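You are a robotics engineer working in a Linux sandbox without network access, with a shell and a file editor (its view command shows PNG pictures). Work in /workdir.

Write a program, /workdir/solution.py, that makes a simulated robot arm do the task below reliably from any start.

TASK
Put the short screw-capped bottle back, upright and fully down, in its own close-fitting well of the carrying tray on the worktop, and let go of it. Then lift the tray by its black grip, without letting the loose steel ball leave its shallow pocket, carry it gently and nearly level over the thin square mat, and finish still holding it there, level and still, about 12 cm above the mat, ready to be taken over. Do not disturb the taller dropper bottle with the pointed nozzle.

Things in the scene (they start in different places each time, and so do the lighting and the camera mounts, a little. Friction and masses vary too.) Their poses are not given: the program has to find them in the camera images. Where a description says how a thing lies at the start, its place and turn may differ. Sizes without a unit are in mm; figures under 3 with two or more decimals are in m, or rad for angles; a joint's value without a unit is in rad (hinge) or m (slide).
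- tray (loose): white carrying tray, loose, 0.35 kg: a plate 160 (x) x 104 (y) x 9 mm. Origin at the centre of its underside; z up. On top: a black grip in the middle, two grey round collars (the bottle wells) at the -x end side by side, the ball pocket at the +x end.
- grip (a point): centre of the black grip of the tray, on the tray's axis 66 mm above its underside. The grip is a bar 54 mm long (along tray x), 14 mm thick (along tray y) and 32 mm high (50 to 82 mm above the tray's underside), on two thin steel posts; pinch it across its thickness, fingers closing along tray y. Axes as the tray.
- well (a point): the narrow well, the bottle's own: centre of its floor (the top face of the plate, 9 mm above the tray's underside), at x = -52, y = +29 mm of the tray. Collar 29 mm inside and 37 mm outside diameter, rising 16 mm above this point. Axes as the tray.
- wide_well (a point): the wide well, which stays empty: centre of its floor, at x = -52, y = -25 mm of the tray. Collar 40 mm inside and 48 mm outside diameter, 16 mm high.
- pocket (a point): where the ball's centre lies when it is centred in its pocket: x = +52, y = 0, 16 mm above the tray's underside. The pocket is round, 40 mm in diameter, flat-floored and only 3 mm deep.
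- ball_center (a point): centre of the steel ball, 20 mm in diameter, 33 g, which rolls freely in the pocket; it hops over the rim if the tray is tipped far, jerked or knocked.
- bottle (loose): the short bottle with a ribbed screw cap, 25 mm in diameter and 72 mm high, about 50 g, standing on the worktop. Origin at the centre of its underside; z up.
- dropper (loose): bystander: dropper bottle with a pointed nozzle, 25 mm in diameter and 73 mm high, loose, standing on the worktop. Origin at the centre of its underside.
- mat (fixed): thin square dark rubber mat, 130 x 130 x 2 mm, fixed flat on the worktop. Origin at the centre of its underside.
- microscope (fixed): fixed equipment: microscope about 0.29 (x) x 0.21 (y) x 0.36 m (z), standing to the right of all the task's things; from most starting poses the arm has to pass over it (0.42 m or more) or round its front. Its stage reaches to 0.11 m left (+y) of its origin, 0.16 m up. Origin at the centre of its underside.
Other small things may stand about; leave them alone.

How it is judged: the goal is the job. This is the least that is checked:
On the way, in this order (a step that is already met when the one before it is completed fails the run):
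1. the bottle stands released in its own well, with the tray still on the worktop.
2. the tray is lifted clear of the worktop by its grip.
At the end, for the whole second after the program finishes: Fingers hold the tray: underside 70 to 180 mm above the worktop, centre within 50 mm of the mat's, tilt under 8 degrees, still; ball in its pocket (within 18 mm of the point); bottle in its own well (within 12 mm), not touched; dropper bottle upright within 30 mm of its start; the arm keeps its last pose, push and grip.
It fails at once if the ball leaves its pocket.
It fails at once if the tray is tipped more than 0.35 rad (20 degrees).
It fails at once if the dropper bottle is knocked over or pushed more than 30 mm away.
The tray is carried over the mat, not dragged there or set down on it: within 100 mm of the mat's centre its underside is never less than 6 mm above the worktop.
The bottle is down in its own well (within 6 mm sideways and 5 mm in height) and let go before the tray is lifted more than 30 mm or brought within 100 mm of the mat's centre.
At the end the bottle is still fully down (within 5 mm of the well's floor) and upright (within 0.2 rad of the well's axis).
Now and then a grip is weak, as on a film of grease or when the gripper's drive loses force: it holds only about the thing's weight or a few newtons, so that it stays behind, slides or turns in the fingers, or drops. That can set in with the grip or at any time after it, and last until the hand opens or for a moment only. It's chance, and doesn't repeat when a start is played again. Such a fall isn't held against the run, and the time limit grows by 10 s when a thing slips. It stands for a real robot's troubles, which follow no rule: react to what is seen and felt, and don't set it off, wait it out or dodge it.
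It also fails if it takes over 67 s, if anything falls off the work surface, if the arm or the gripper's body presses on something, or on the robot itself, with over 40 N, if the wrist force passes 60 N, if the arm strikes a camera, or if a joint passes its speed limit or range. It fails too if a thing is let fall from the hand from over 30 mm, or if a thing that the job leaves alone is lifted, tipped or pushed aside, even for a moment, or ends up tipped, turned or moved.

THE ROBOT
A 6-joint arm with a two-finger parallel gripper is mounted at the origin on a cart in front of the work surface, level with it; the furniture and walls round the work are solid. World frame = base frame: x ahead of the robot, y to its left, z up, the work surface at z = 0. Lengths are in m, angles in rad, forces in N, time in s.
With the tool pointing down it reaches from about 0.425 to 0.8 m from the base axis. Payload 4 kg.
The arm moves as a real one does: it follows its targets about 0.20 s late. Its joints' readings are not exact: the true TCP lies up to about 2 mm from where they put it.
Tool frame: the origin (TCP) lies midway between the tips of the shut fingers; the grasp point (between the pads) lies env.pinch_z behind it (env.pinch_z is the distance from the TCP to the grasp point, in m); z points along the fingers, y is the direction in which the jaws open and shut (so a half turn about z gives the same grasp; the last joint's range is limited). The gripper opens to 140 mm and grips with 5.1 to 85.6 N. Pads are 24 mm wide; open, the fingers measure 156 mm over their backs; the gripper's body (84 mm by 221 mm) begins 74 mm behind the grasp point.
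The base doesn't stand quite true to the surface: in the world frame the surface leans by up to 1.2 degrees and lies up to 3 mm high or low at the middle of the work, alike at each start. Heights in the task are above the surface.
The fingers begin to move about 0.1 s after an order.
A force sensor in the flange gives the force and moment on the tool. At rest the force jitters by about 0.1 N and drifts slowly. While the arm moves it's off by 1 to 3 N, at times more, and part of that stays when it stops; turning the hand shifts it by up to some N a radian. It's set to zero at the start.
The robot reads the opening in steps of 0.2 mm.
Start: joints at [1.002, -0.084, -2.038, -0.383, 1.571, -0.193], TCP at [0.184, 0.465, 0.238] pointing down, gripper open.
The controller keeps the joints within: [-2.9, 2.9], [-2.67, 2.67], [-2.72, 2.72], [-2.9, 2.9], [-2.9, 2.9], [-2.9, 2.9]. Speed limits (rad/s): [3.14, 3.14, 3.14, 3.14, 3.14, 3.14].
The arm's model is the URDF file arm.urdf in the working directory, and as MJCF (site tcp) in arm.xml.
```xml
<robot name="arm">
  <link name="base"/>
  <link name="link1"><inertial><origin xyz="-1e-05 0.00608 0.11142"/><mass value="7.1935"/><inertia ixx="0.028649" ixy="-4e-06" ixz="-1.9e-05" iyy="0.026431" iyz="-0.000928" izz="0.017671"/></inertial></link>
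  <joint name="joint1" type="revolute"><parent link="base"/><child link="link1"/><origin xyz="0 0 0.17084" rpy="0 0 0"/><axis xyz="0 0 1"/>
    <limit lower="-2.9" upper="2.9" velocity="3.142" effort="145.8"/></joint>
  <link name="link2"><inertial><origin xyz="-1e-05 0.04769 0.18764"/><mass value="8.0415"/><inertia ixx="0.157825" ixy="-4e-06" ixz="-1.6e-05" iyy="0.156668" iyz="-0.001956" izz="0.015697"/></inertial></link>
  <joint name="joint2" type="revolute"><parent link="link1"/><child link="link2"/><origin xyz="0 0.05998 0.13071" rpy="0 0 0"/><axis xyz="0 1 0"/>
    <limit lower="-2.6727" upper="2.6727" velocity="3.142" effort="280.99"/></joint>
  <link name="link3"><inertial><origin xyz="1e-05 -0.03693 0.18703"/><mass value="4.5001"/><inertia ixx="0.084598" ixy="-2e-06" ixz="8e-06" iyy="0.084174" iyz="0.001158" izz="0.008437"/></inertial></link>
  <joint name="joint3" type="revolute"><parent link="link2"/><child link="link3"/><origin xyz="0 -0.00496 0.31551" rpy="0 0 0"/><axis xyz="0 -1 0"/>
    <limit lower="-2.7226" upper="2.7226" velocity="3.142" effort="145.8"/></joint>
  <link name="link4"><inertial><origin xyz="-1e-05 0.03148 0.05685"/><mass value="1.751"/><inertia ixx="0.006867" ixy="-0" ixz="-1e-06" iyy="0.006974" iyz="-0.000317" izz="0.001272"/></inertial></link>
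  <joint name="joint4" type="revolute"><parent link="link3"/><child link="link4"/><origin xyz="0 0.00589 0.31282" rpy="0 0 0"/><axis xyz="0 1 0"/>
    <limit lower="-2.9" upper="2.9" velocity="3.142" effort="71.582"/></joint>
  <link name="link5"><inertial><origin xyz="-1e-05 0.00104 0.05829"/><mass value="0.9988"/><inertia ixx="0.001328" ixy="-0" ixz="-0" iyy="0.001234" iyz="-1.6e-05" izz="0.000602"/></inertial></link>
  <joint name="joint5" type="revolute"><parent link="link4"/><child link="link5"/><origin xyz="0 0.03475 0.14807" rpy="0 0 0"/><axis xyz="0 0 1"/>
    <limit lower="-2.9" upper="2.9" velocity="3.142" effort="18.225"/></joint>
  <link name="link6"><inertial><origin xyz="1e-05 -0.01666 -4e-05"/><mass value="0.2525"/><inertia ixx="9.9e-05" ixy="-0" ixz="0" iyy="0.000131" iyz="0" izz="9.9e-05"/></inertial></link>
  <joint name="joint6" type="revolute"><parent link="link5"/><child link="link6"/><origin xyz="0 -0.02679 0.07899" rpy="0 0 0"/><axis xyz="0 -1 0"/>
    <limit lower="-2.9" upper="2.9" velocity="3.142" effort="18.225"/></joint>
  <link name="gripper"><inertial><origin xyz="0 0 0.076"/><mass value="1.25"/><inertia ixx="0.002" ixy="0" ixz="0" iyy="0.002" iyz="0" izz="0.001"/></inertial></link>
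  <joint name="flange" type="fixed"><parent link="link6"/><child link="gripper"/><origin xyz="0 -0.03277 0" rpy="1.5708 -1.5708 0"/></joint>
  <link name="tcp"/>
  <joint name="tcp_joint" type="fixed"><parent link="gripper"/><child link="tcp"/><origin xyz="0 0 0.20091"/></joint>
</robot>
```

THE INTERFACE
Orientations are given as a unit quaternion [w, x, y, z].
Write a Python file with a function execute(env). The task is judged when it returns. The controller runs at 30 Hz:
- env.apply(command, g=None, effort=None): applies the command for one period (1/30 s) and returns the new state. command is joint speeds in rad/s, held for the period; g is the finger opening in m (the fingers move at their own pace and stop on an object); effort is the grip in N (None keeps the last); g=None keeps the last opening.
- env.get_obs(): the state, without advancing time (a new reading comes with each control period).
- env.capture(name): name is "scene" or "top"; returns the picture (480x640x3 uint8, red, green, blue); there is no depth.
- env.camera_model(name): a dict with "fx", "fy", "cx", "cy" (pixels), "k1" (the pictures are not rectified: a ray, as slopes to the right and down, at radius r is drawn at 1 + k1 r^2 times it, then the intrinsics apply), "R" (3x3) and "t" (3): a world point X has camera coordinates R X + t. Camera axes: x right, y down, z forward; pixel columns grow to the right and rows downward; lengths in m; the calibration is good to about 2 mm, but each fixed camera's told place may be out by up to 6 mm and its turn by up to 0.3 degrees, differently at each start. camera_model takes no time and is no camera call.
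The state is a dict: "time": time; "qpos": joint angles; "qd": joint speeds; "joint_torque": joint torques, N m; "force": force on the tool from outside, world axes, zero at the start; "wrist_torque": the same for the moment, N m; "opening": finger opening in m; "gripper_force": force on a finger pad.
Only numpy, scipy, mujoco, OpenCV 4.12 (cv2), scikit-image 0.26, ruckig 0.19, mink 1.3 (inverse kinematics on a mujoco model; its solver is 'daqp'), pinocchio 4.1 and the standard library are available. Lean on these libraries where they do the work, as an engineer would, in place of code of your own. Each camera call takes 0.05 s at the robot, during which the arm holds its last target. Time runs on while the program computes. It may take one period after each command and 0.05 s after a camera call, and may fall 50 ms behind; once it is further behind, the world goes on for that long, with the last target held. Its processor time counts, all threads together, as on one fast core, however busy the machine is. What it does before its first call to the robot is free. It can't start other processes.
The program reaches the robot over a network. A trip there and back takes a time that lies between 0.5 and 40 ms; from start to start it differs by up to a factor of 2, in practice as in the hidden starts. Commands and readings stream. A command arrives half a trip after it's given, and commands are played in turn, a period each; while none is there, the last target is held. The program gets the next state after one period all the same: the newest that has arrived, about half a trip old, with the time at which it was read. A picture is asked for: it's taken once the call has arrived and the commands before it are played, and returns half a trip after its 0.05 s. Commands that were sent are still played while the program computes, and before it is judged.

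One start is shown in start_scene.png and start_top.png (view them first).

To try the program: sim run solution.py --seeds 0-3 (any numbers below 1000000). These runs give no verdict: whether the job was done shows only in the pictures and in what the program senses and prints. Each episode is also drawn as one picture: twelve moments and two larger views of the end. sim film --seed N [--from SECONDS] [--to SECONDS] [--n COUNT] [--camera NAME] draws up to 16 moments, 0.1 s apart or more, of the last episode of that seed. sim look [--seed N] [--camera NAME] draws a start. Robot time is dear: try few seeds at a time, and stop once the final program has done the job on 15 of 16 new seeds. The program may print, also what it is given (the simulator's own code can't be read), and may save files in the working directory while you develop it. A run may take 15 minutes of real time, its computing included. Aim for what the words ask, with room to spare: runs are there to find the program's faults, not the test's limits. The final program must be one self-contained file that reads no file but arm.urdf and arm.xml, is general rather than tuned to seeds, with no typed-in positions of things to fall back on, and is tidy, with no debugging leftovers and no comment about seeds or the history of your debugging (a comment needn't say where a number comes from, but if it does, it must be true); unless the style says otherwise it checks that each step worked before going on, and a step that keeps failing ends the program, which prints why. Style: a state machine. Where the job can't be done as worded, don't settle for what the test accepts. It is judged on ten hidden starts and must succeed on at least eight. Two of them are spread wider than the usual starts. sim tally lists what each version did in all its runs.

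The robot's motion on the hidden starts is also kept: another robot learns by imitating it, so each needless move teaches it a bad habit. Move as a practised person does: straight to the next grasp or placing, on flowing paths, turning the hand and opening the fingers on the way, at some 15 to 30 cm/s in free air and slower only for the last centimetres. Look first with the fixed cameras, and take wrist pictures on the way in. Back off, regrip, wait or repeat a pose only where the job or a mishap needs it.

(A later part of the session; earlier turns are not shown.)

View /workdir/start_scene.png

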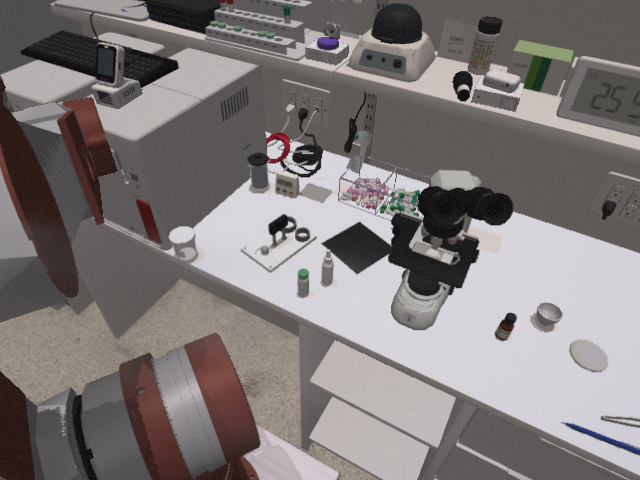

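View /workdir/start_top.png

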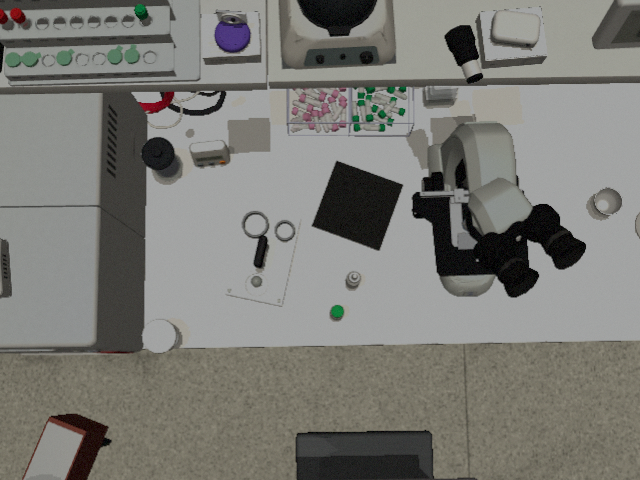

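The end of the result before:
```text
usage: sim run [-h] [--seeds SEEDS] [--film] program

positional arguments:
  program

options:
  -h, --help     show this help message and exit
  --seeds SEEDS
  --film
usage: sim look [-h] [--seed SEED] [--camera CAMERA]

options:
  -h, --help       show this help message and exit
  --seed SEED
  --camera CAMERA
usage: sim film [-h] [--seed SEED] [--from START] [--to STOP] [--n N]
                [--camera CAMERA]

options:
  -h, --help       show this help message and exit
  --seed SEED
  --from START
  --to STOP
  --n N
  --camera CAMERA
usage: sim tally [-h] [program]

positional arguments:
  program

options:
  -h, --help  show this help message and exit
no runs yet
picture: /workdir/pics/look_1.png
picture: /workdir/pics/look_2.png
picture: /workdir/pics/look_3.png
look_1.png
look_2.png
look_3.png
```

```bash
cd /workdir; mkdir -p data; cat > grab.py <<'E'
import numpy as np, pickle, os, time, glob
def execute(env):
    o=env.get_obs()
    d={'obs':o,'pinch':env.pinch_z}
    for n in ('top','scene'):
        d[n]=env.capture(n); d[n+'_m']=env.camera_model(n)
    for n in ('top','scene'):
        d[n+'2']=env.capture(n)
    k=len(glob.glob('data/s*.pkl'))
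    import hashlib
    h=hashlib.md5(d['top'].tobytes()).hexdigest()[:6]
    pickle.dump(d,open('data/raw_%s.pkl'%h,'wb'))
    print(h,o,env.pinch_z,d['top_m'],d['scene_m'],[a for a in dir(env) if a[0]!='_'])
E
time sim run grab.py --seeds 0-7; ls data pics
```

```text
seed 0: ran (1.5 s)
  peaks (forces smoothed over 0.04 s; joint_speed as a share of its limit): {'wrist_N': 0.08, 'joint_speed': 0.0}
  printed:
    bd385d {'time': 0.0, 'qpos': array([ 1.00144761, -0.08378822, -2.03796034, -0.37857529,  1.57078207,
           -0.19253763]), 'qd': array([ 7.65476642e-04, -1.18843322e-03, -3.24657028e-03, -1.29518182e-03,
           -3.39642671e-03, -6.71400501e-05]), 'joint_torque': array([ 1.97289477e-01, -2.58860947e+01,  2.76369596e+01, -6.17560780e+00,
           -6.37151276e-04,  2.27485436e-02]), 'force': array([0., 0., 0.]), 'wrist_torque': array([-3.72108151e-05, -5.23568056e-04,  3.16711762e-04]), 'gripper_force': 0.0, 'opening': 0.14041499999999998} 0.0115 {'fx': 783.0134618708197, 'fy': 783.0134618708197, 'cx': 317.944384323558, 'cy': 251.29280745698063, 'k1': -0.010068367591651205, 'R': array([[ 2.61398153e-03, -9.99996366e-01, -6.59587094e-04],
           [-9.86782890e-01, -2.47256896e-03, -1.62029056e-01],
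           [ 1.62026837e-01,  1.07441022e-03, -9.86785767e-01]]), 't': array([0.12386403, 0.56546736, 1.29144027])} {'fx': 440.76422196904895, 'fy': 440.76422196904895, 'cx': 317.66756982982565, 'cy': 244.01891202692684, 'k1': -0.03314177352463433, 'R': array([[ 0.48155541, -0.87606585, -0.02475904],
           [-0.60627086, -0.31258839, -0.73124835],
           [ 0.63288232,  0.36714728, -0.68166182]]), 't': array([-0.17272367,  0.40164853,  0.66394993])} ['IKError', 'apply', 'camera_model', 'capture', 'get_obs', 'pinch_z']
seed 1: ran (1.5 s)
  peaks (forces smoothed over 0.04 s; joint_speed as a share of its limit): {'wrist_N': 0.08, 'joint_speed': 0.0}
  printed:
    47b5af {'time': 0.0, 'qpos': array([ 1.00146481, -0.08377246, -2.03798433, -0.37859241,  1.57078693,
           -0.19249213]), 'qd': array([-1.71999147e-03,  5.63648453e-04, -2.71646278e-03,  5.11014320e-05,
            3.51985521e-03,  3.06894992e-03]), 'joint_torque': array([  0.20948179, -25.95982157,  27.66478665,  -6.16725815,
             0.06149217,   0.05261638]), 'force': array([0., 0., 0.]), 'wrist_torque': array([0.00606845, 0.0040454 , 0.00228666]), 'gripper_force': 0.0, 'opening': 0.14041499999999998} 0.0115 {'fx': 783.0134618708197, 'fy': 783.0134618708197, 'cx': 317.944384323558, 'cy': 251.29280745698063, 'k1': -0.010068367591651205, 'R': array([[-0.0191708 , -0.99981553,  0.00117892],
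           [-0.99028583,  0.01882563, -0.13776637],
           [ 0.13771876, -0.00380856, -0.99046405]]), 't': array([0.11824601, 0.53028828, 1.30105381])} {'fx': 440.76422196904895, 'fy': 440.76422196904895, 'cx': 317.66756982982565, 'cy': 244.01891202692684, 'k1': -0.03314177352463433, 'R': array([[ 0.49587029, -0.86838996, -0.0033966 ],
           [-0.5859415 , -0.33169392, -0.73935898],
           [ 0.64092528,  0.36861636, -0.67330288]]), 't': array([-0.17721013,  0.42206168,  0.64366316])} ['IKError', 'apply', 'camera_model', 'capture', 'get_obs', 'pinch_z']
seed 2: ran (1.5 s)
  peaks (forces smoothed over 0.04 s; joint_speed as a share of its limit): {'wrist_N': 0.08, 'joint_speed': 0.0}
  printed:
    12b33e {'time': 0.0, 'qpos': array([ 1.00148796, -0.08377187, -2.03797327, -0.37857689,  1.57076822,
           -0.19247833]), 'qd': array([-0.0021682 , -0.00168038,  0.00263835,  0.00149748,  0.0017783 ,
           -0.00270997]), 'joint_torque': array([ 1.97491455e-01, -2.60093816e+01,  2.76347624e+01, -6.17672864e+00,
            4.46449955e-03, -4.02408239e-02]), 'force': array([0., 0., 0.]), 'wrist_torque': array([-9.31576154e-05,  8.81613420e-04,  6.64818907e-04]), 'gripper_force': 0.0, 'opening': 0.14041499999999998} 0.0115 {'fx': 783.0134618708197, 'fy': 783.0134618708197, 'cx': 317.944384323558, 'cy': 251.29280745698063, 'k1': -0.010068367591651205, 'R': array([[-0.029088  , -0.99952394, -0.01028484],
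           [-0.98702773,  0.03034658, -0.15765575],
           [ 0.15789281,  0.00556553, -0.98744057]]), 't': array([0.12956424, 0.5459798 , 1.31949289])} {'fx': 440.76422196904895, 'fy': 440.76422196904895, 'cx': 317.66756982982565, 'cy': 244.01891202692684, 'k1': -0.03314177352463433, 'R': array([[ 0.49695035, -0.8677777 ,  0.00148832],
           [-0.5913107 , -0.33988024, -0.73132283],
           [ 0.63513149,  0.36255108, -0.68202984]]), 't': array([-0.18647692,  0.39911135,  0.6721476 ])} ['IKError', 'apply', 'camera_model', 'capture', 'get_obs', 'pinch_z']
seed 3: ran (1.5 s)
  peaks (forces smoothed over 0.04 s; joint_speed as a share of its limit): {'wrist_N': 0.08, 'joint_speed': 0.0}
  printed:
    eb7ef4 {'time': 0.0, 'qpos': array([ 1.00147128, -0.08377496, -2.03799045, -0.37857885,  1.57081009,
           -0.19250119]), 'qd': array([-0.00276011,  0.00172587,  0.00074609,  0.00221294, -0.00110956,
           -0.00186592]), 'joint_torque': array([ 1.50434082e-01, -2.60926473e+01,  2.76220959e+01, -6.11365117e+00,
            3.09958654e-02, -7.80378262e-03]), 'force': array([0., 0., 0.]), 'wrist_torque': array([-0.00477735,  0.00074827,  0.0036419 ]), 'gripper_force': 0.0, 'opening': 0.14041499999999998} 0.0115 {'fx': 783.0134618708197, 'fy': 783.0134618708197, 'cx': 317.944384323558, 'cy': 251.29280745698063, 'k1': -0.010068367591651205, 'R': array([[-0.01236268, -0.99989658, -0.00734756],
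           [-0.98936042,  0.01329701, -0.14487633],
           [ 0.14495904,  0.00547833, -0.98942249]]), 't': array([0.11966843, 0.5451914 , 1.31942697])} {'fx': 440.76422196904895, 'fy': 440.76422196904895, 'cx': 317.66756982982565, 'cy': 244.01891202692684, 'k1': -0.03314177352463433, 'R': array([[ 0.53183596, -0.84657921,  0.02131088],
           [-0.56480114, -0.37334389, -0.7359443 ],
           [ 0.63099143,  0.37936523, -0.67670661]]), 't': array([-0.18749336,  0.40909324,  0.66479161])} ['IKError', 'apply', 'camera_model', 'capture', 'get_obs', 'pinch_z']
seed 4: ran (1.5 s)
  peaks (forces smoothed over 0.04 s; joint_speed as a share of its limit): {'wrist_N': 0.08, 'joint_speed': 0.0}
  printed:
    8d2bc1 {'time': 0.0, 'qpos': array([ 1.00146886, -0.08377173, -2.03797813, -0.37856506,  1.57079052,
           -0.19250236]), 'qd': array([-0.00142465,  0.00078117, -0.00066957, -0.00140364, -0.00205842,
            0.00078782]), 'joint_torque': array([  0.18768624, -26.05300511,  27.62184407,  -6.15443244,
            -0.04581707,  -0.03050786]), 'force': array([0., 0., 0.]), 'wrist_torque': array([ 0.00084747, -0.00158504,  0.00741722]), 'gripper_force': 0.0, 'opening': 0.14041499999999998} 0.0115 {'fx': 783.0134618708197, 'fy': 783.0134618708197, 'cx': 317.944384323558, 'cy': 251.29280745698063, 'k1': -0.010068367591651205, 'R': array([[-3.26495444e-02, -9.99466488e-01,  8.64199289e-04],
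           [-9.85949132e-01,  3.20662215e-02, -1.63939215e-01],
           [ 1.63824040e-01, -6.20459722e-03, -9.86470064e-01]]), 't': array([0.12162102, 0.56459498, 1.28307485])} {'fx': 440.76422196904895, 'fy': 440.76422196904895, 'cx': 317.66756982982565, 'cy': 244.01891202692684, 'k1': -0.03314177352463433, 'R': array([[ 0.48763572, -0.87303877,  0.00383488],
           [-0.60643906, -0.34187981, -0.71787872],
           [ 0.62804703,  0.34773769, -0.69615762]]), 't': array([-0.17881907,  0.41574517,  0.67129946])} ['IKError', 'apply', 'camera_model', 'capture', 'get_obs', 'pinch_z']
seed 5: ran (1.5 s)
  peaks (forces smoothed over 0.04 s; joint_speed as a share of its limit): {'wrist_N': 0.08, 'joint_speed': 0.0}
  printed:
    62fe71 {'time': 0.0, 'qpos': array([ 1.00147258, -0.08378997, -2.0379826 , -0.37860508,  1.57079379,
           -0.19252398]), 'qd': array([-5.51813877e-05,  3.72329286e-03, -1.39951927e-03, -3.00725141e-03,
            7.08205475e-04, -1.23651389e-04]), 'joint_torque': array([ 1.93247580e-01, -2.61560514e+01,  2.75655296e+01, -6.12851845e+00,
           -6.09072244e-02,  2.64346619e-02]), 'force': array([0., 0., 0.]), 'wrist_torque': array([-0.00713827, -0.00251061, -0.00060899]), 'gripper_force': 0.0, 'opening': 0.14041499999999998} 0.0115 {'fx': 783.0134618708197, 'fy': 783.0134618708197, 'cx': 317.944384323558, 'cy': 251.29280745698063, 'k1': -0.010068367591651205, 'R': array([[-0.01968831, -0.99980422, -0.00197108],
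           [-0.98535344,  0.01973767, -0.16937835],
           [ 0.16938409, -0.00139256, -0.98554913]]), 't': array([0.12061898, 0.55282354, 1.31312917])} {'fx': 440.76422196904895, 'fy': 440.76422196904895, 'cx': 317.66756982982565, 'cy': 244.01891202692684, 'k1': -0.03314177352463433, 'R': array([[ 0.47704872, -0.87882646, -0.0094117 ],
           [-0.5818625 , -0.30778735, -0.75279677],
           [ 0.65868092,  0.36459705, -0.65818572]]), 't': array([-0.16424856,  0.4347817 ,  0.63454259])} ['IKError', 'apply', 'camera_model', 'capture', 'get_obs', 'pinch_z']
seed 6: ran (1.5 s)
  peaks (forces smoothed over 0.04 s; joint_speed as a share of its limit): {'wrist_N': 0.08, 'joint_speed': 0.0}
  printed:
    2c58ed {'time': 0.0, 'qpos': array([ 1.00144606, -0.0837928 , -2.03798322, -0.37858623,  1.5707625 ,
           -0.19248129]), 'qd': array([-0.00297484,  0.00302887,  0.00061753, -0.00168743, -0.00155099,
            0.00105596]), 'joint_torque': array([ 1.70203116e-01, -2.60589393e+01,  2.76310424e+01, -6.10174375e+00,
            5.82726632e-02,  2.54000153e-02]), 'force': array([0., 0., 0.]), 'wrist_torque': array([ 0.00088291, -0.00477704,  0.00329395]), 'gripper_force': 0.0, 'opening': 0.14041499999999998} 0.0115 {'fx': 783.0134618708197, 'fy': 783.0134618708197, 'cx': 317.944384323558, 'cy': 251.29280745698063, 'k1': -0.010068367591651205, 'R': array([[ 0.02370298, -0.99971098, -0.00401454],
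           [-0.98771908, -0.02279796, -0.15456802],
           [ 0.15443183,  0.00762897, -0.98797399]]), 't': array([0.09045528, 0.54516783, 1.32016579])} {'fx': 440.76422196904895, 'fy': 440.76422196904895, 'cx': 317.66756982982565, 'cy': 244.01891202692684, 'k1': -0.03314177352463433, 'R': array([[ 0.4795702 , -0.87738508, -0.01441695],
           [-0.60417276, -0.31823078, -0.73055079],
           [ 0.63638644,  0.35906071, -0.68270616]]), 't': array([-0.16460847,  0.43792506,  0.65913523])} ['IKError', 'apply', 'camera_model', 'capture', 'get_obs', 'pinch_z']
seed 7: ran (1.5 s)
  peaks (forces smoothed over 0.04 s; joint_speed as a share of its limit): {'wrist_N': 0.08, 'joint_speed': 0.0}
  printed:
    af7bfd {'time': 0.0, 'qpos': array([ 1.00145237, -0.08377115, -2.03798689, -0.37861169,  1.57079066,
           -0.19251841]), 'qd': array([-2.46506845e-03,  6.58338858e-05,  5.42652408e-04,  5.24374668e-04,
            2.58074310e-03, -2.14472151e-03]), 'joint_torque': array([  0.18622633, -25.99554936,  27.58547129,  -6.04812457,
            -0.03861635,  -0.07793066]), 'force': array([0., 0., 0.]), 'wrist_torque': array([ 0.00562938, -0.00196217, -0.00519763]), 'gripper_force': 0.0, 'opening': 0.14041499999999998} 0.0115 {'fx': 783.0134618708197, 'fy': 783.0134618708197, 'cx': 317.944384323558, 'cy': 251.29280745698063, 'k1': -0.010068367591651205, 'R': array([[-0.01578484, -0.99962708,  0.02228296],
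           [-0.98929   ,  0.01237963, -0.14543738],
           [ 0.14510729, -0.02434001, -0.98911649]]), 't': array([0.0973361 , 0.54185781, 1.29578295])} {'fx': 440.76422196904895, 'fy': 440.76422196904895, 'cx': 317.66756982982565, 'cy': 244.01891202692684, 'k1': -0.03314177352463433, 'R': array([[ 0.46478888, -0.88534321, -0.01177694],
           [-0.58257952, -0.29577319, -0.75704644],
           [ 0.66676263,  0.35872777, -0.65325492]]), 't': array([-0.17408393,  0.41905526,  0.64862064])} ['IKError', 'apply', 'camera_model', 'capture', 'get_obs', 'pinch_z']
8 run
data:
raw_12b33e.pkl
raw_2c58ed.pkl
raw_47b5af.pkl
raw_62fe71.pkl
raw_8d2bc1.pkl
raw_af7bfd.pkl
raw_bd385d.pkl
raw_eb7ef4.pkl

pics:
look_1.png
look_2.png
look_3.png

real	0m8.469s
user	0m0.024s
sys	0m0.004s
```

```bash
cd /workdir; i=0; for h in bd385d 47b5af 12b33e eb7ef4 8d2bc1 62fe71 2c58ed af7bfd; do mv data/raw_$h.pkl data/s$i.pkl; i=$((i+1)); done
cat > mont.py <<'E'
import pickle,cv2,numpy as np
D=[pickle.load(open(f'data/s{i}.pkl','rb')) for i in range(8)]
for n,(x0,x1,y0,y1) in (('top',(120,480,110,380)),('scene',(160,440,150,360))):
    for j in range(2):
        ims=[cv2.resize(d[n][y0:y1,x0:x1,::-1],(900,675),interpolation=cv2.INTER_CUBIC) for d in D[4*j:4*j+4]]
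        cv2.imwrite(f'pics/m_{n}{j}.png',np.vstack([np.hstack(ims[:2]),np.hstack(ims[2:])]))
for n in ('top','scene'):
  for d in D:
    m=d[n+'_m'];print(-m['R'].T@m['t'], np.std(d[n].astype(float)-d[n+'2'])/1.414)
E
python mont.py
```

View /workdir/pics/m_top0.png

View /workdir/pics/m_top1.png

View /workdir/pics/m_scene0.png

View /workdir/pics/m_scene1.png

```text
[0.34842175 0.1238742  1.36607872] 1.9512723509324486
[0.34822433 0.11319633 1.36156352] 2.0098798150909727
[0.33432753 0.10559025 1.39033022] 1.966506835120903
[0.34960734 0.10517838 1.38533531] 1.9632195374695436
[0.3504343  0.11141267 1.35816908] 1.9139685492314764
[0.32467817 0.11151253 1.3880274 ] 1.9472553212536763
[0.33245299 0.09278635 1.38891811] 1.7537931203291373
[0.3495634  0.12213117 1.35831773] 2.1417504375724845
[-0.09351835 -0.26953406  0.74201767] 1.6426292286289679
[-0.0773633  -0.25115697  0.74483344] 1.8600600326500891
[-0.09823353 -0.26985829  0.7505815 ] 1.9136161063583625
[-0.08870577 -0.25819434  0.75493437] 1.9714310575660323
[-0.08228495 -0.24741723  0.7664706 ] 1.7546423192288796
[-0.08662336 -0.24187803  0.74340327] 1.8582217539929413
[-0.07594102 -0.24173334  0.76754902] 1.7450691834125722
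[-0.10743071 -0.26285695  0.73890874] 1.70692986275538
```

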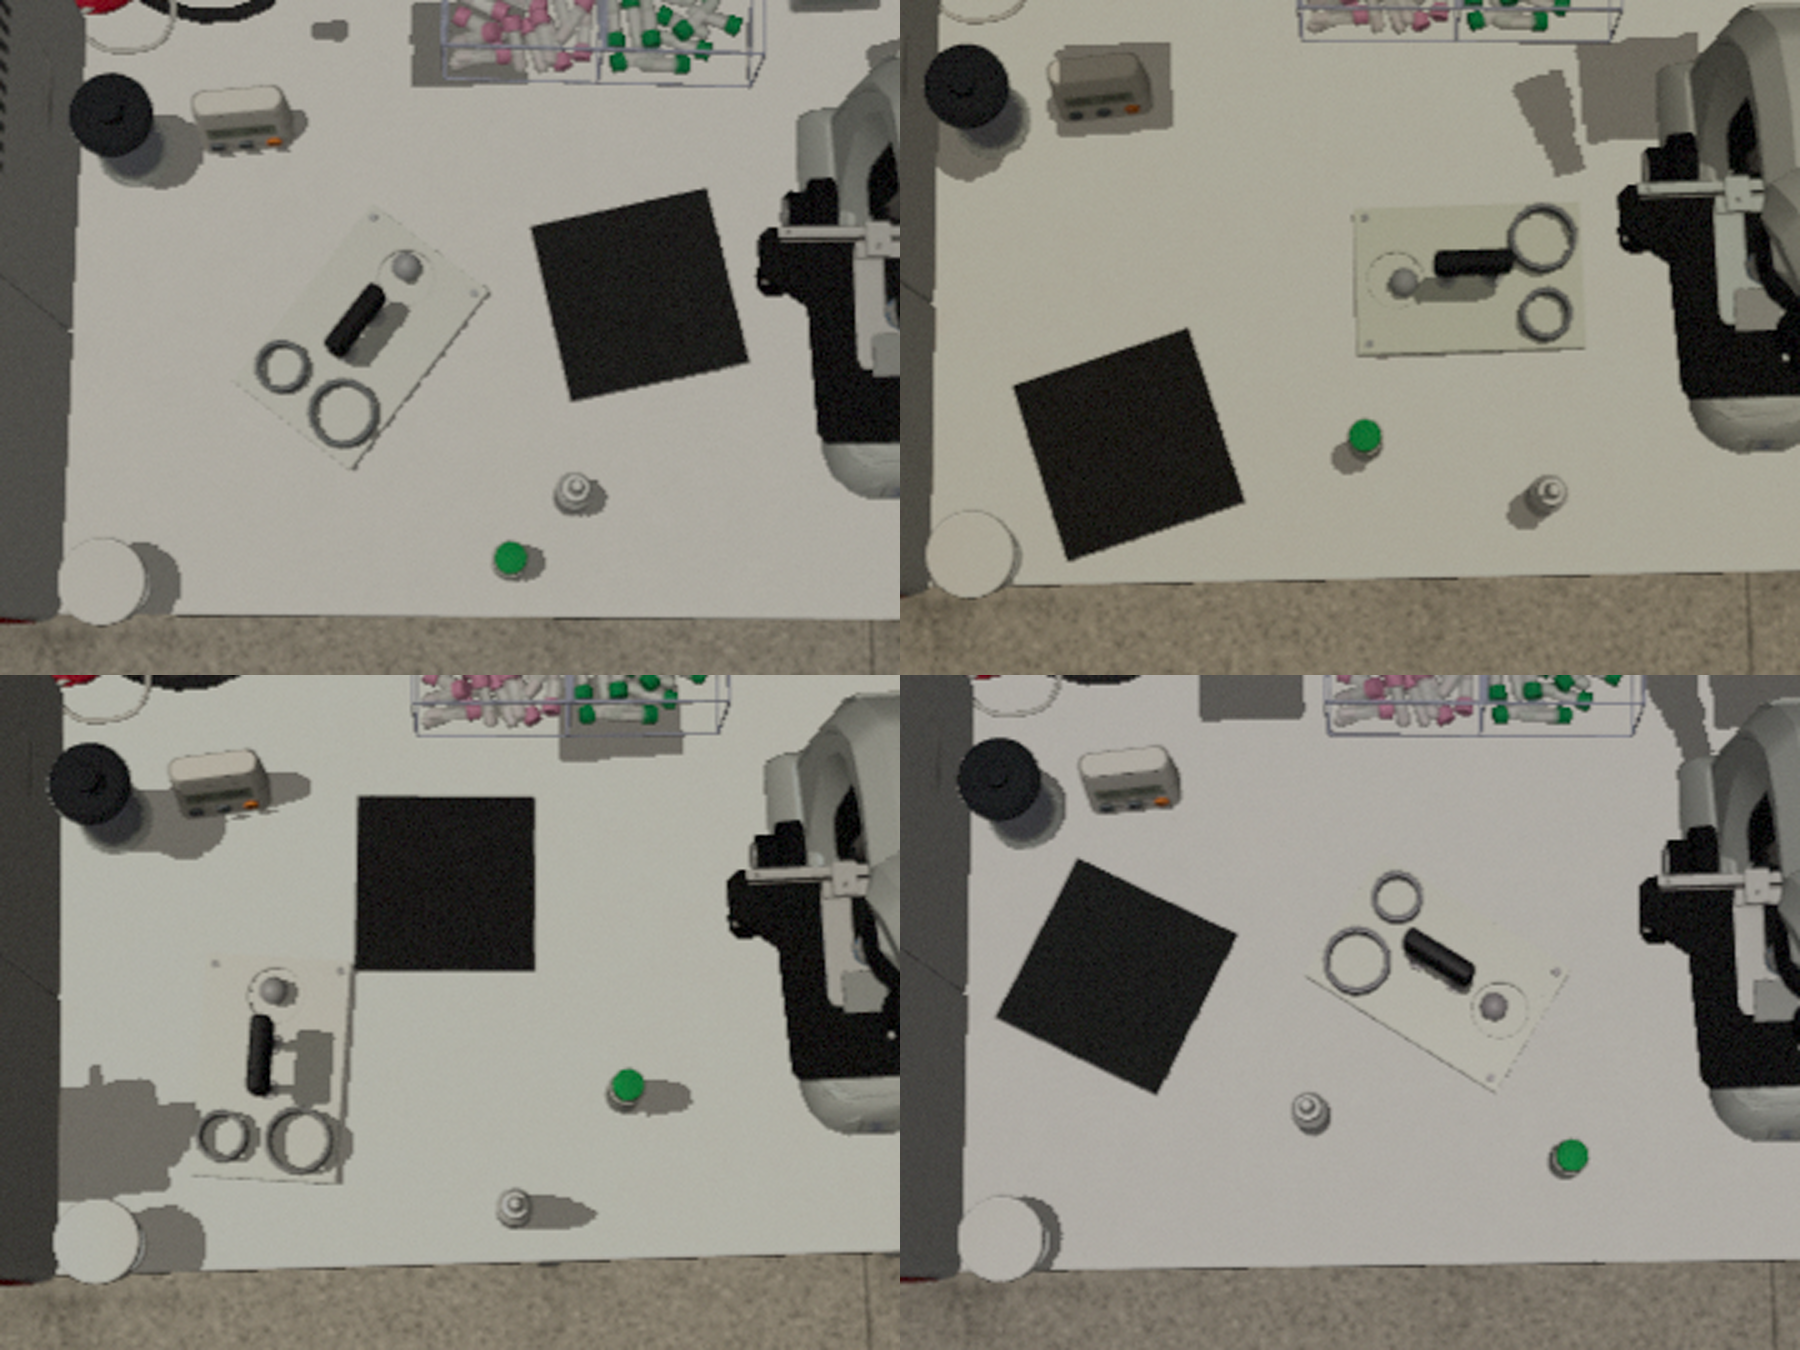

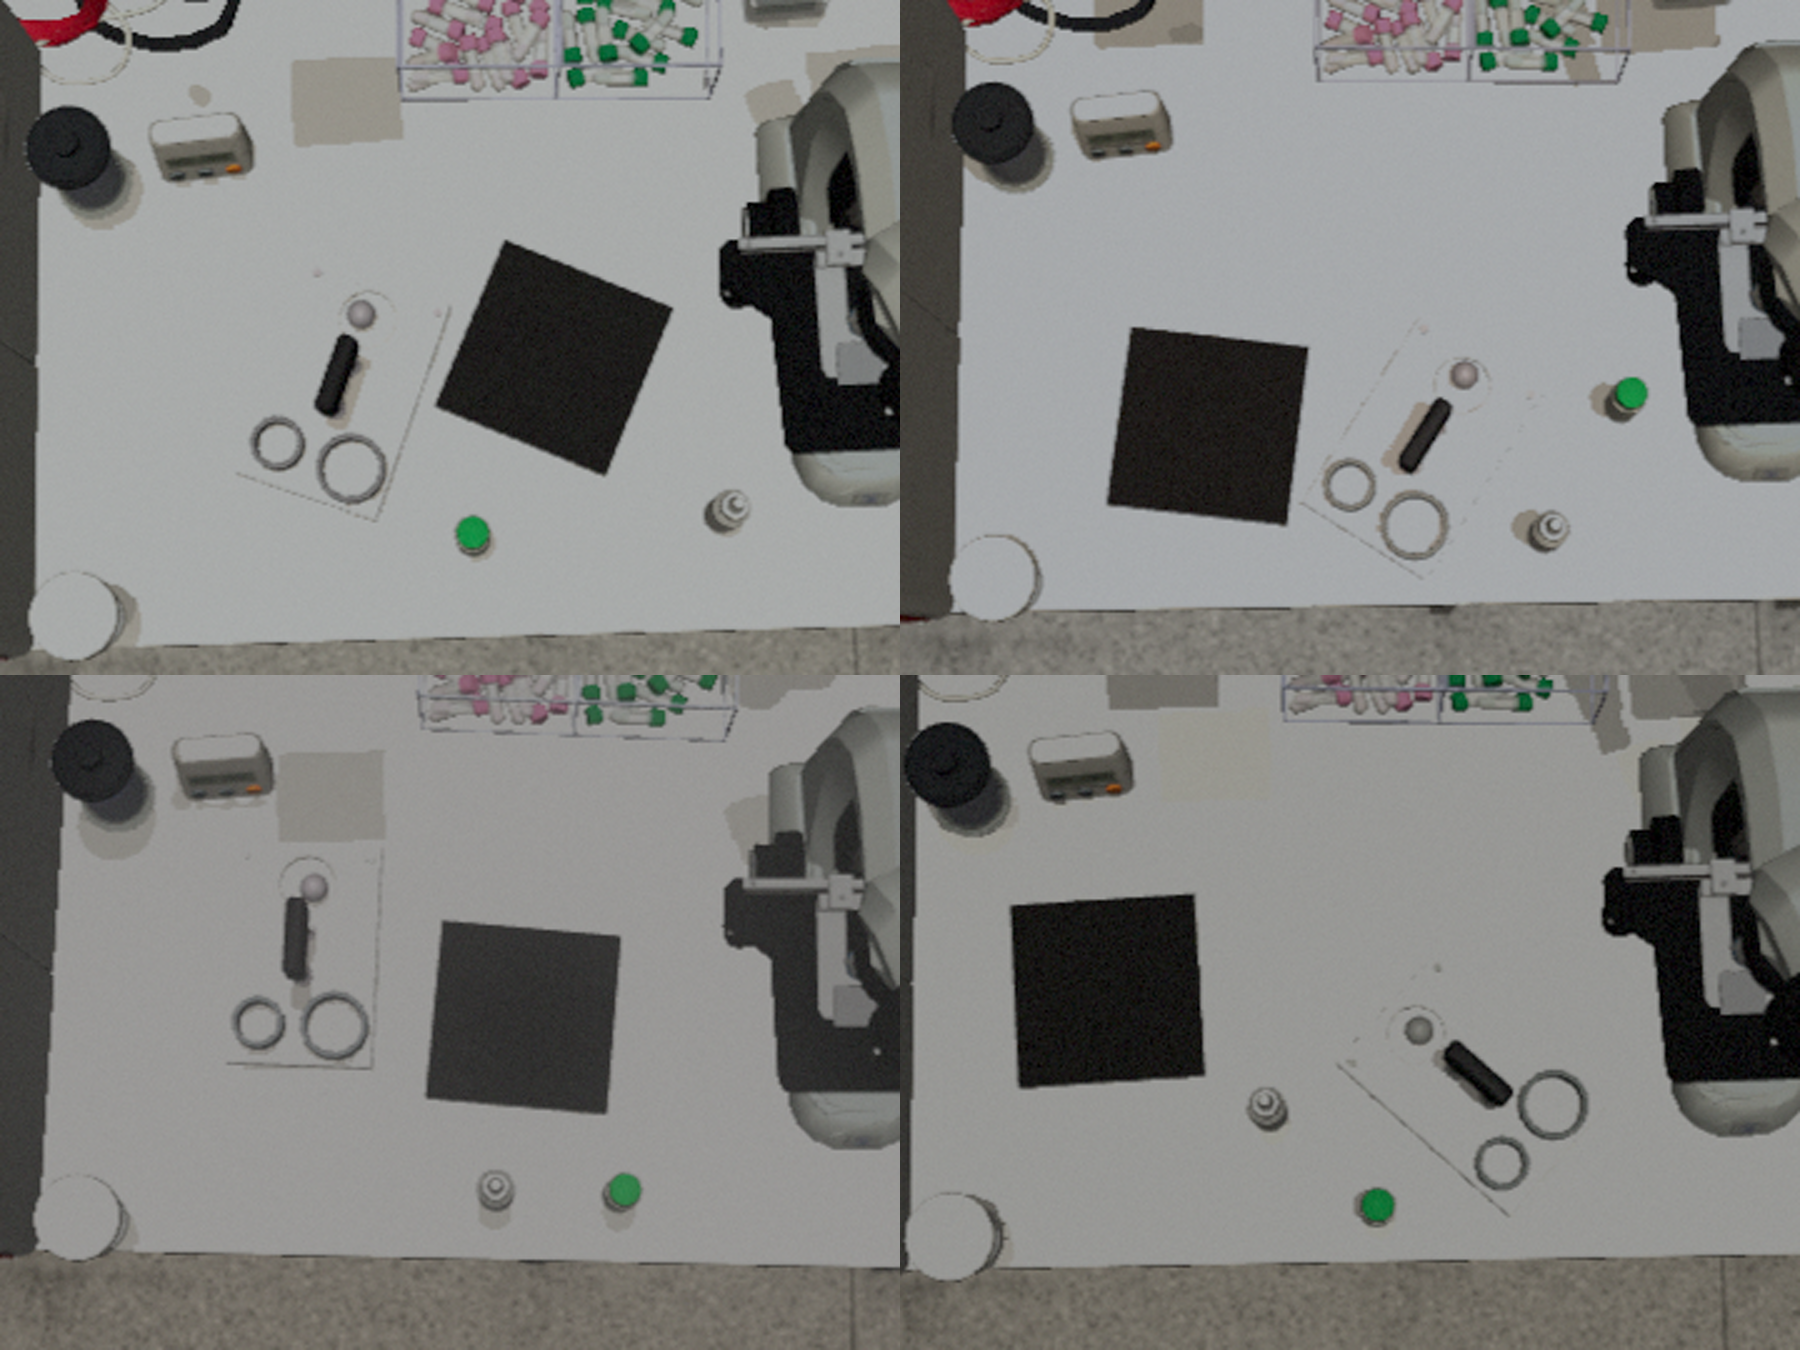

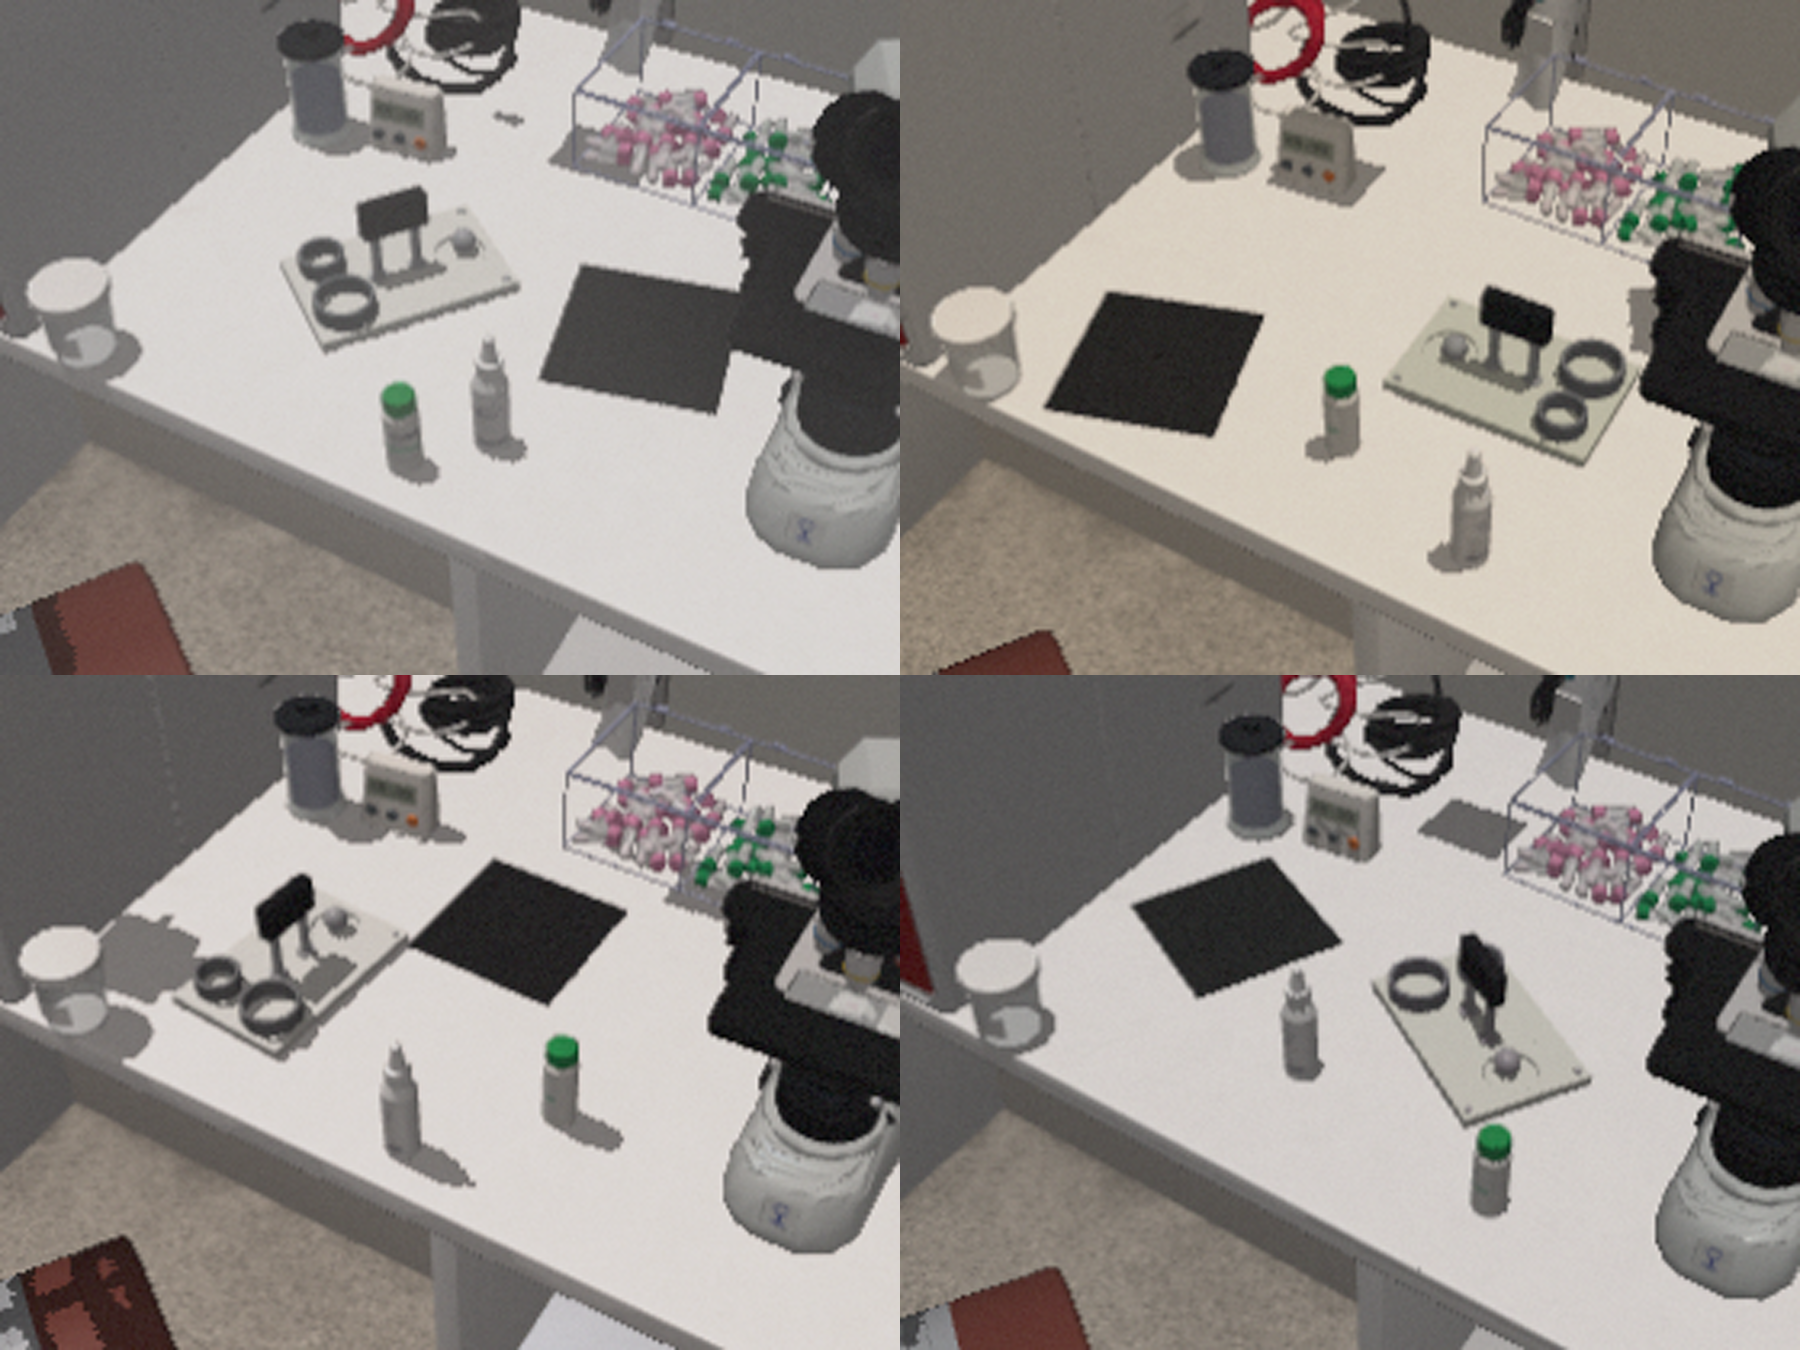

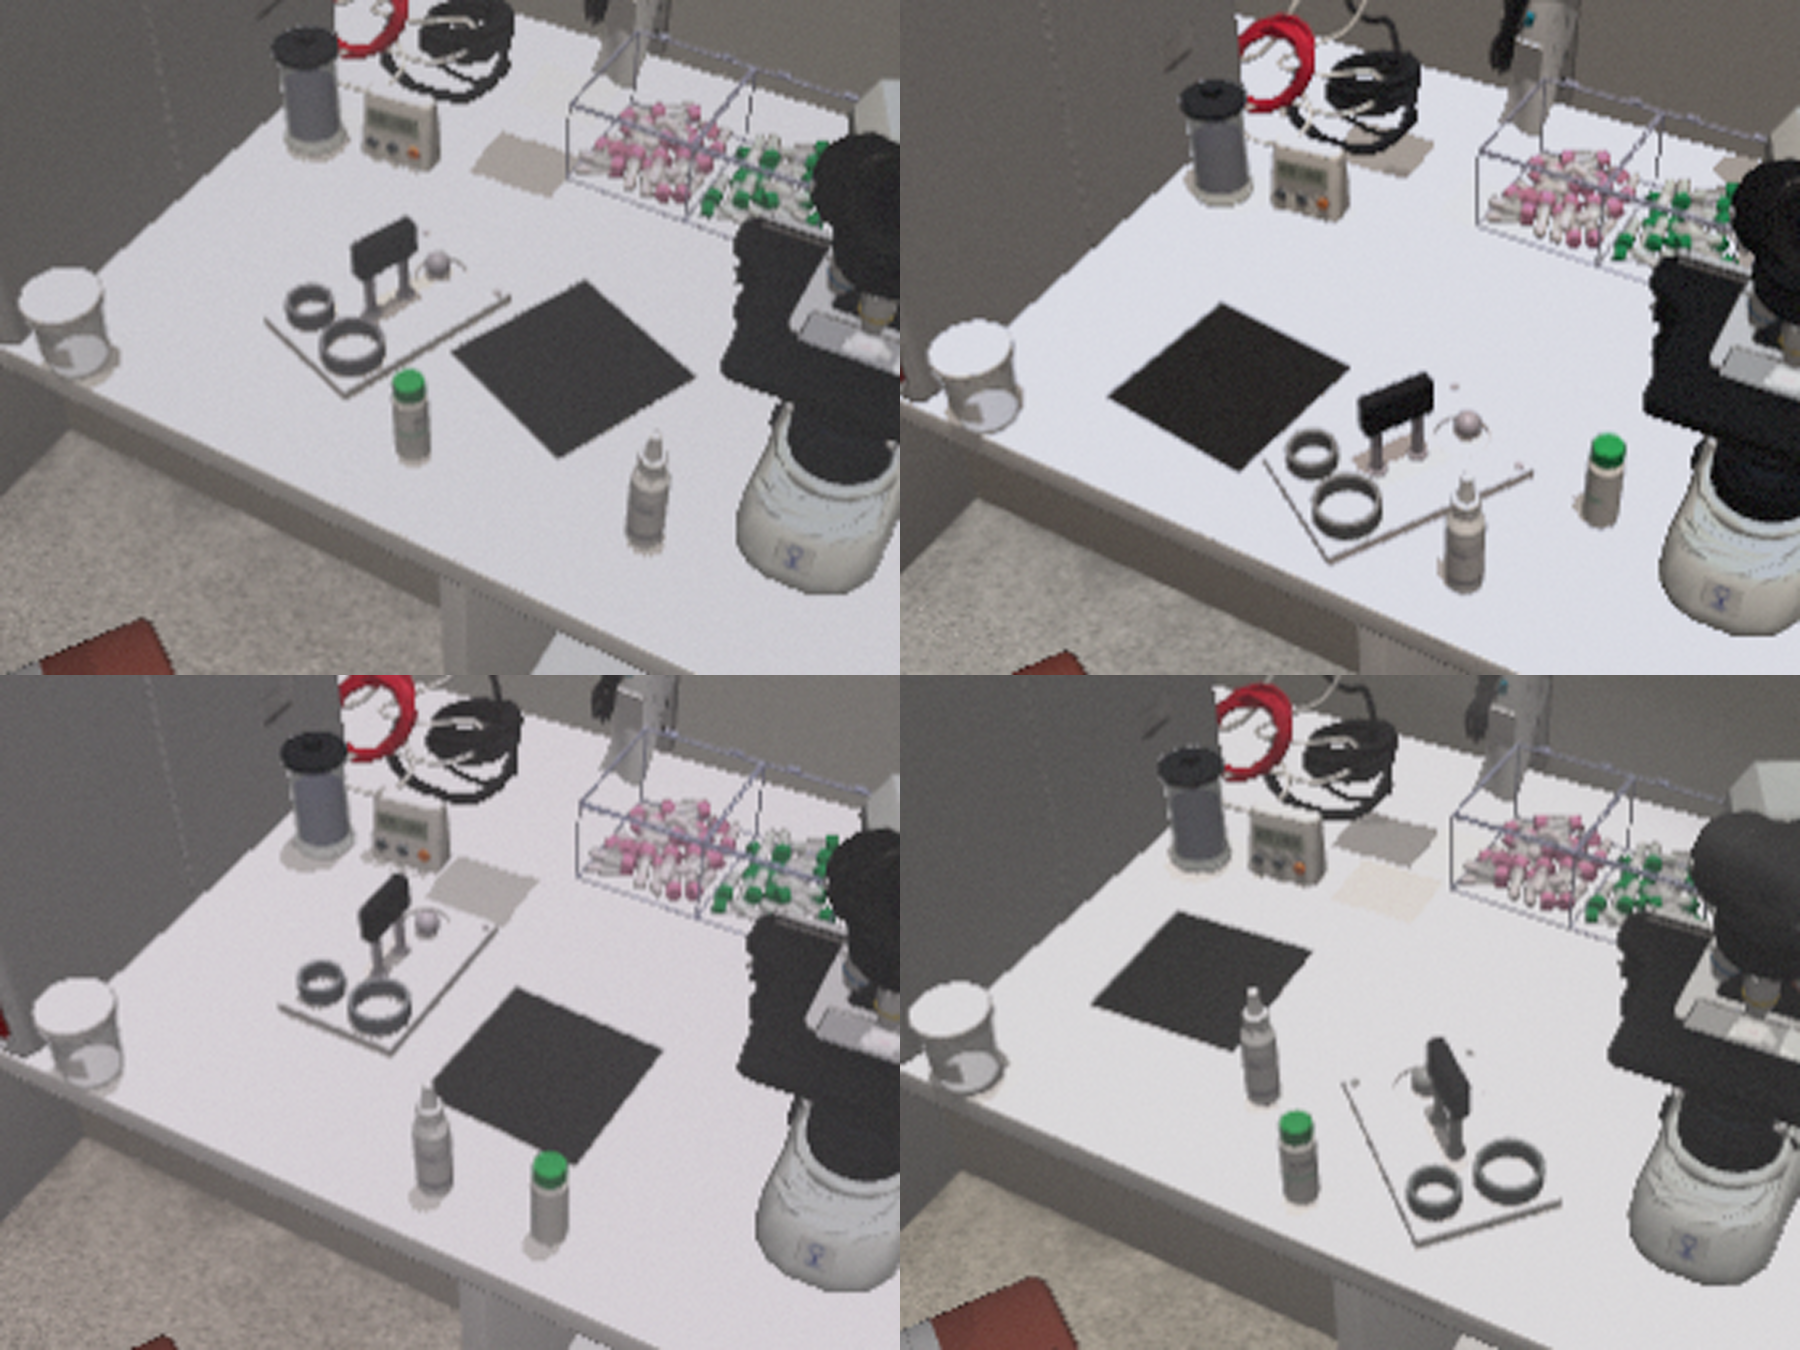

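```bash
cd /workdir; cat > util.py <<'E'
import pickle,cv2,numpy as np
def load(i): return pickle.load(open(f'data/s{i}.pkl','rb'))
def proj(m,X):
    c=X@m['R'].T+m['t']; s=c[...,:2]/c[...,2:]
    s=s*(1+m['k1']*(s**2).sum(-1,keepdims=True))
    return s*[m['fx'],m['fy']]+[m['cx'],m['cy']]
def ray(m,uv):
    d=(np.asarray(uv,float)-[m['cx'],m['cy']])/[m['fx'],m['fy']]; s=d.copy()
    for _ in range(5): s=d/(1+m['k1']*(s**2).sum(-1,keepdims=True))
    r=np.concatenate([s,np.ones(s.shape[:-1]+(1,))],-1)@m['R']
    return -m['R'].T@m['t'], r/np.linalg.norm(r,axis=-1,keepdims=True)
def back(m,uv,z):
    o,r=ray(m,uv); return o+r*((z-o[2])/r[...,2])[...,None]
def tri(ms,uvs):
    A=np.zeros((3,3));b=np.zeros(3)
    for m,uv in zip(ms,uvs):
        o,r=ray(m,uv);P=np.eye(3)-np.outer(r,r);A+=P;b+=P@o
    return np.linalg.solve(A,b)
def rect(img,m,z,x=(0.95,0.3),y=(0.6,-0.4),r=0.001):
    xs=np.arange(x[0],x[1],-r);ys=np.arange(y[0],y[1],-r)
    X=np.stack(np.broadcast_arrays(xs[:,None],ys[None,:],z),-1)
    uv=proj(m,X).astype(np.float32)
    return cv2.remap(img,uv[...,0],uv[...,1],cv2.INTER_CUBIC)
E
cat > t1.py <<'E'
from util import *
D=[load(i) for i in range(8)]
out=[]
for n in ('top','scene'):
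    R=[rect(d[n],d[n+'_m'],0.) for d in D]
    im=np.ascontiguousarray(np.mean(R,0).astype(np.uint8)[...,::-1])
    for k in range(10):
        cv2.line(im,(k*100,0),(k*100,650),(0,0,255),1);cv2.putText(im,'%.1f'%(0.6-k*.1),(k*100,640),0,.4,(0,255,255))
    for k in range(6):
        cv2.line(im,(0,50+k*100),(1000,50+k*100),(0,0,255),1);cv2.putText(im,'%.1f'%(0.9-k*.1),(0,48+k*100),0,.4,(0,255,255))
    out.append(im)
    G=[cv2.cvtColor(r,cv2.COLOR_RGB2GRAY).astype(np.float32) for r in R]
    for g in G:
        a=(slice(90,170),slice(440,600)) if n=='top' else (slice(0,130),slice(330,520))
        print(n,np.round(cv2.phaseCorrelate(G[0][a],g[a],cv2.createHanningWindow(g[a].shape[::-1],cv2.CV_32F))[0],1))
cv2.imwrite('pics/a.png',np.vstack(out))
E
python t1.py
```

View /workdir/pics/a.png

```text
top [-0.  0.]
top [-8.8  8.9]
top [-2.7 -2.1]
top [3.2 3.5]
top [-1.4 11.5]
top [-0.3  6.3]
top [0.2 2.3]
top [-2.2  1.5]
scene [0.  0.5]
scene [-3.3 -0.7]
scene [-13.5   6. ]
scene [-2.9  3.9]
scene [-3.4  6.2]
scene [-1.1  2.3]
scene [-5.2  1. ]
scene [-1.6  3.7]
```

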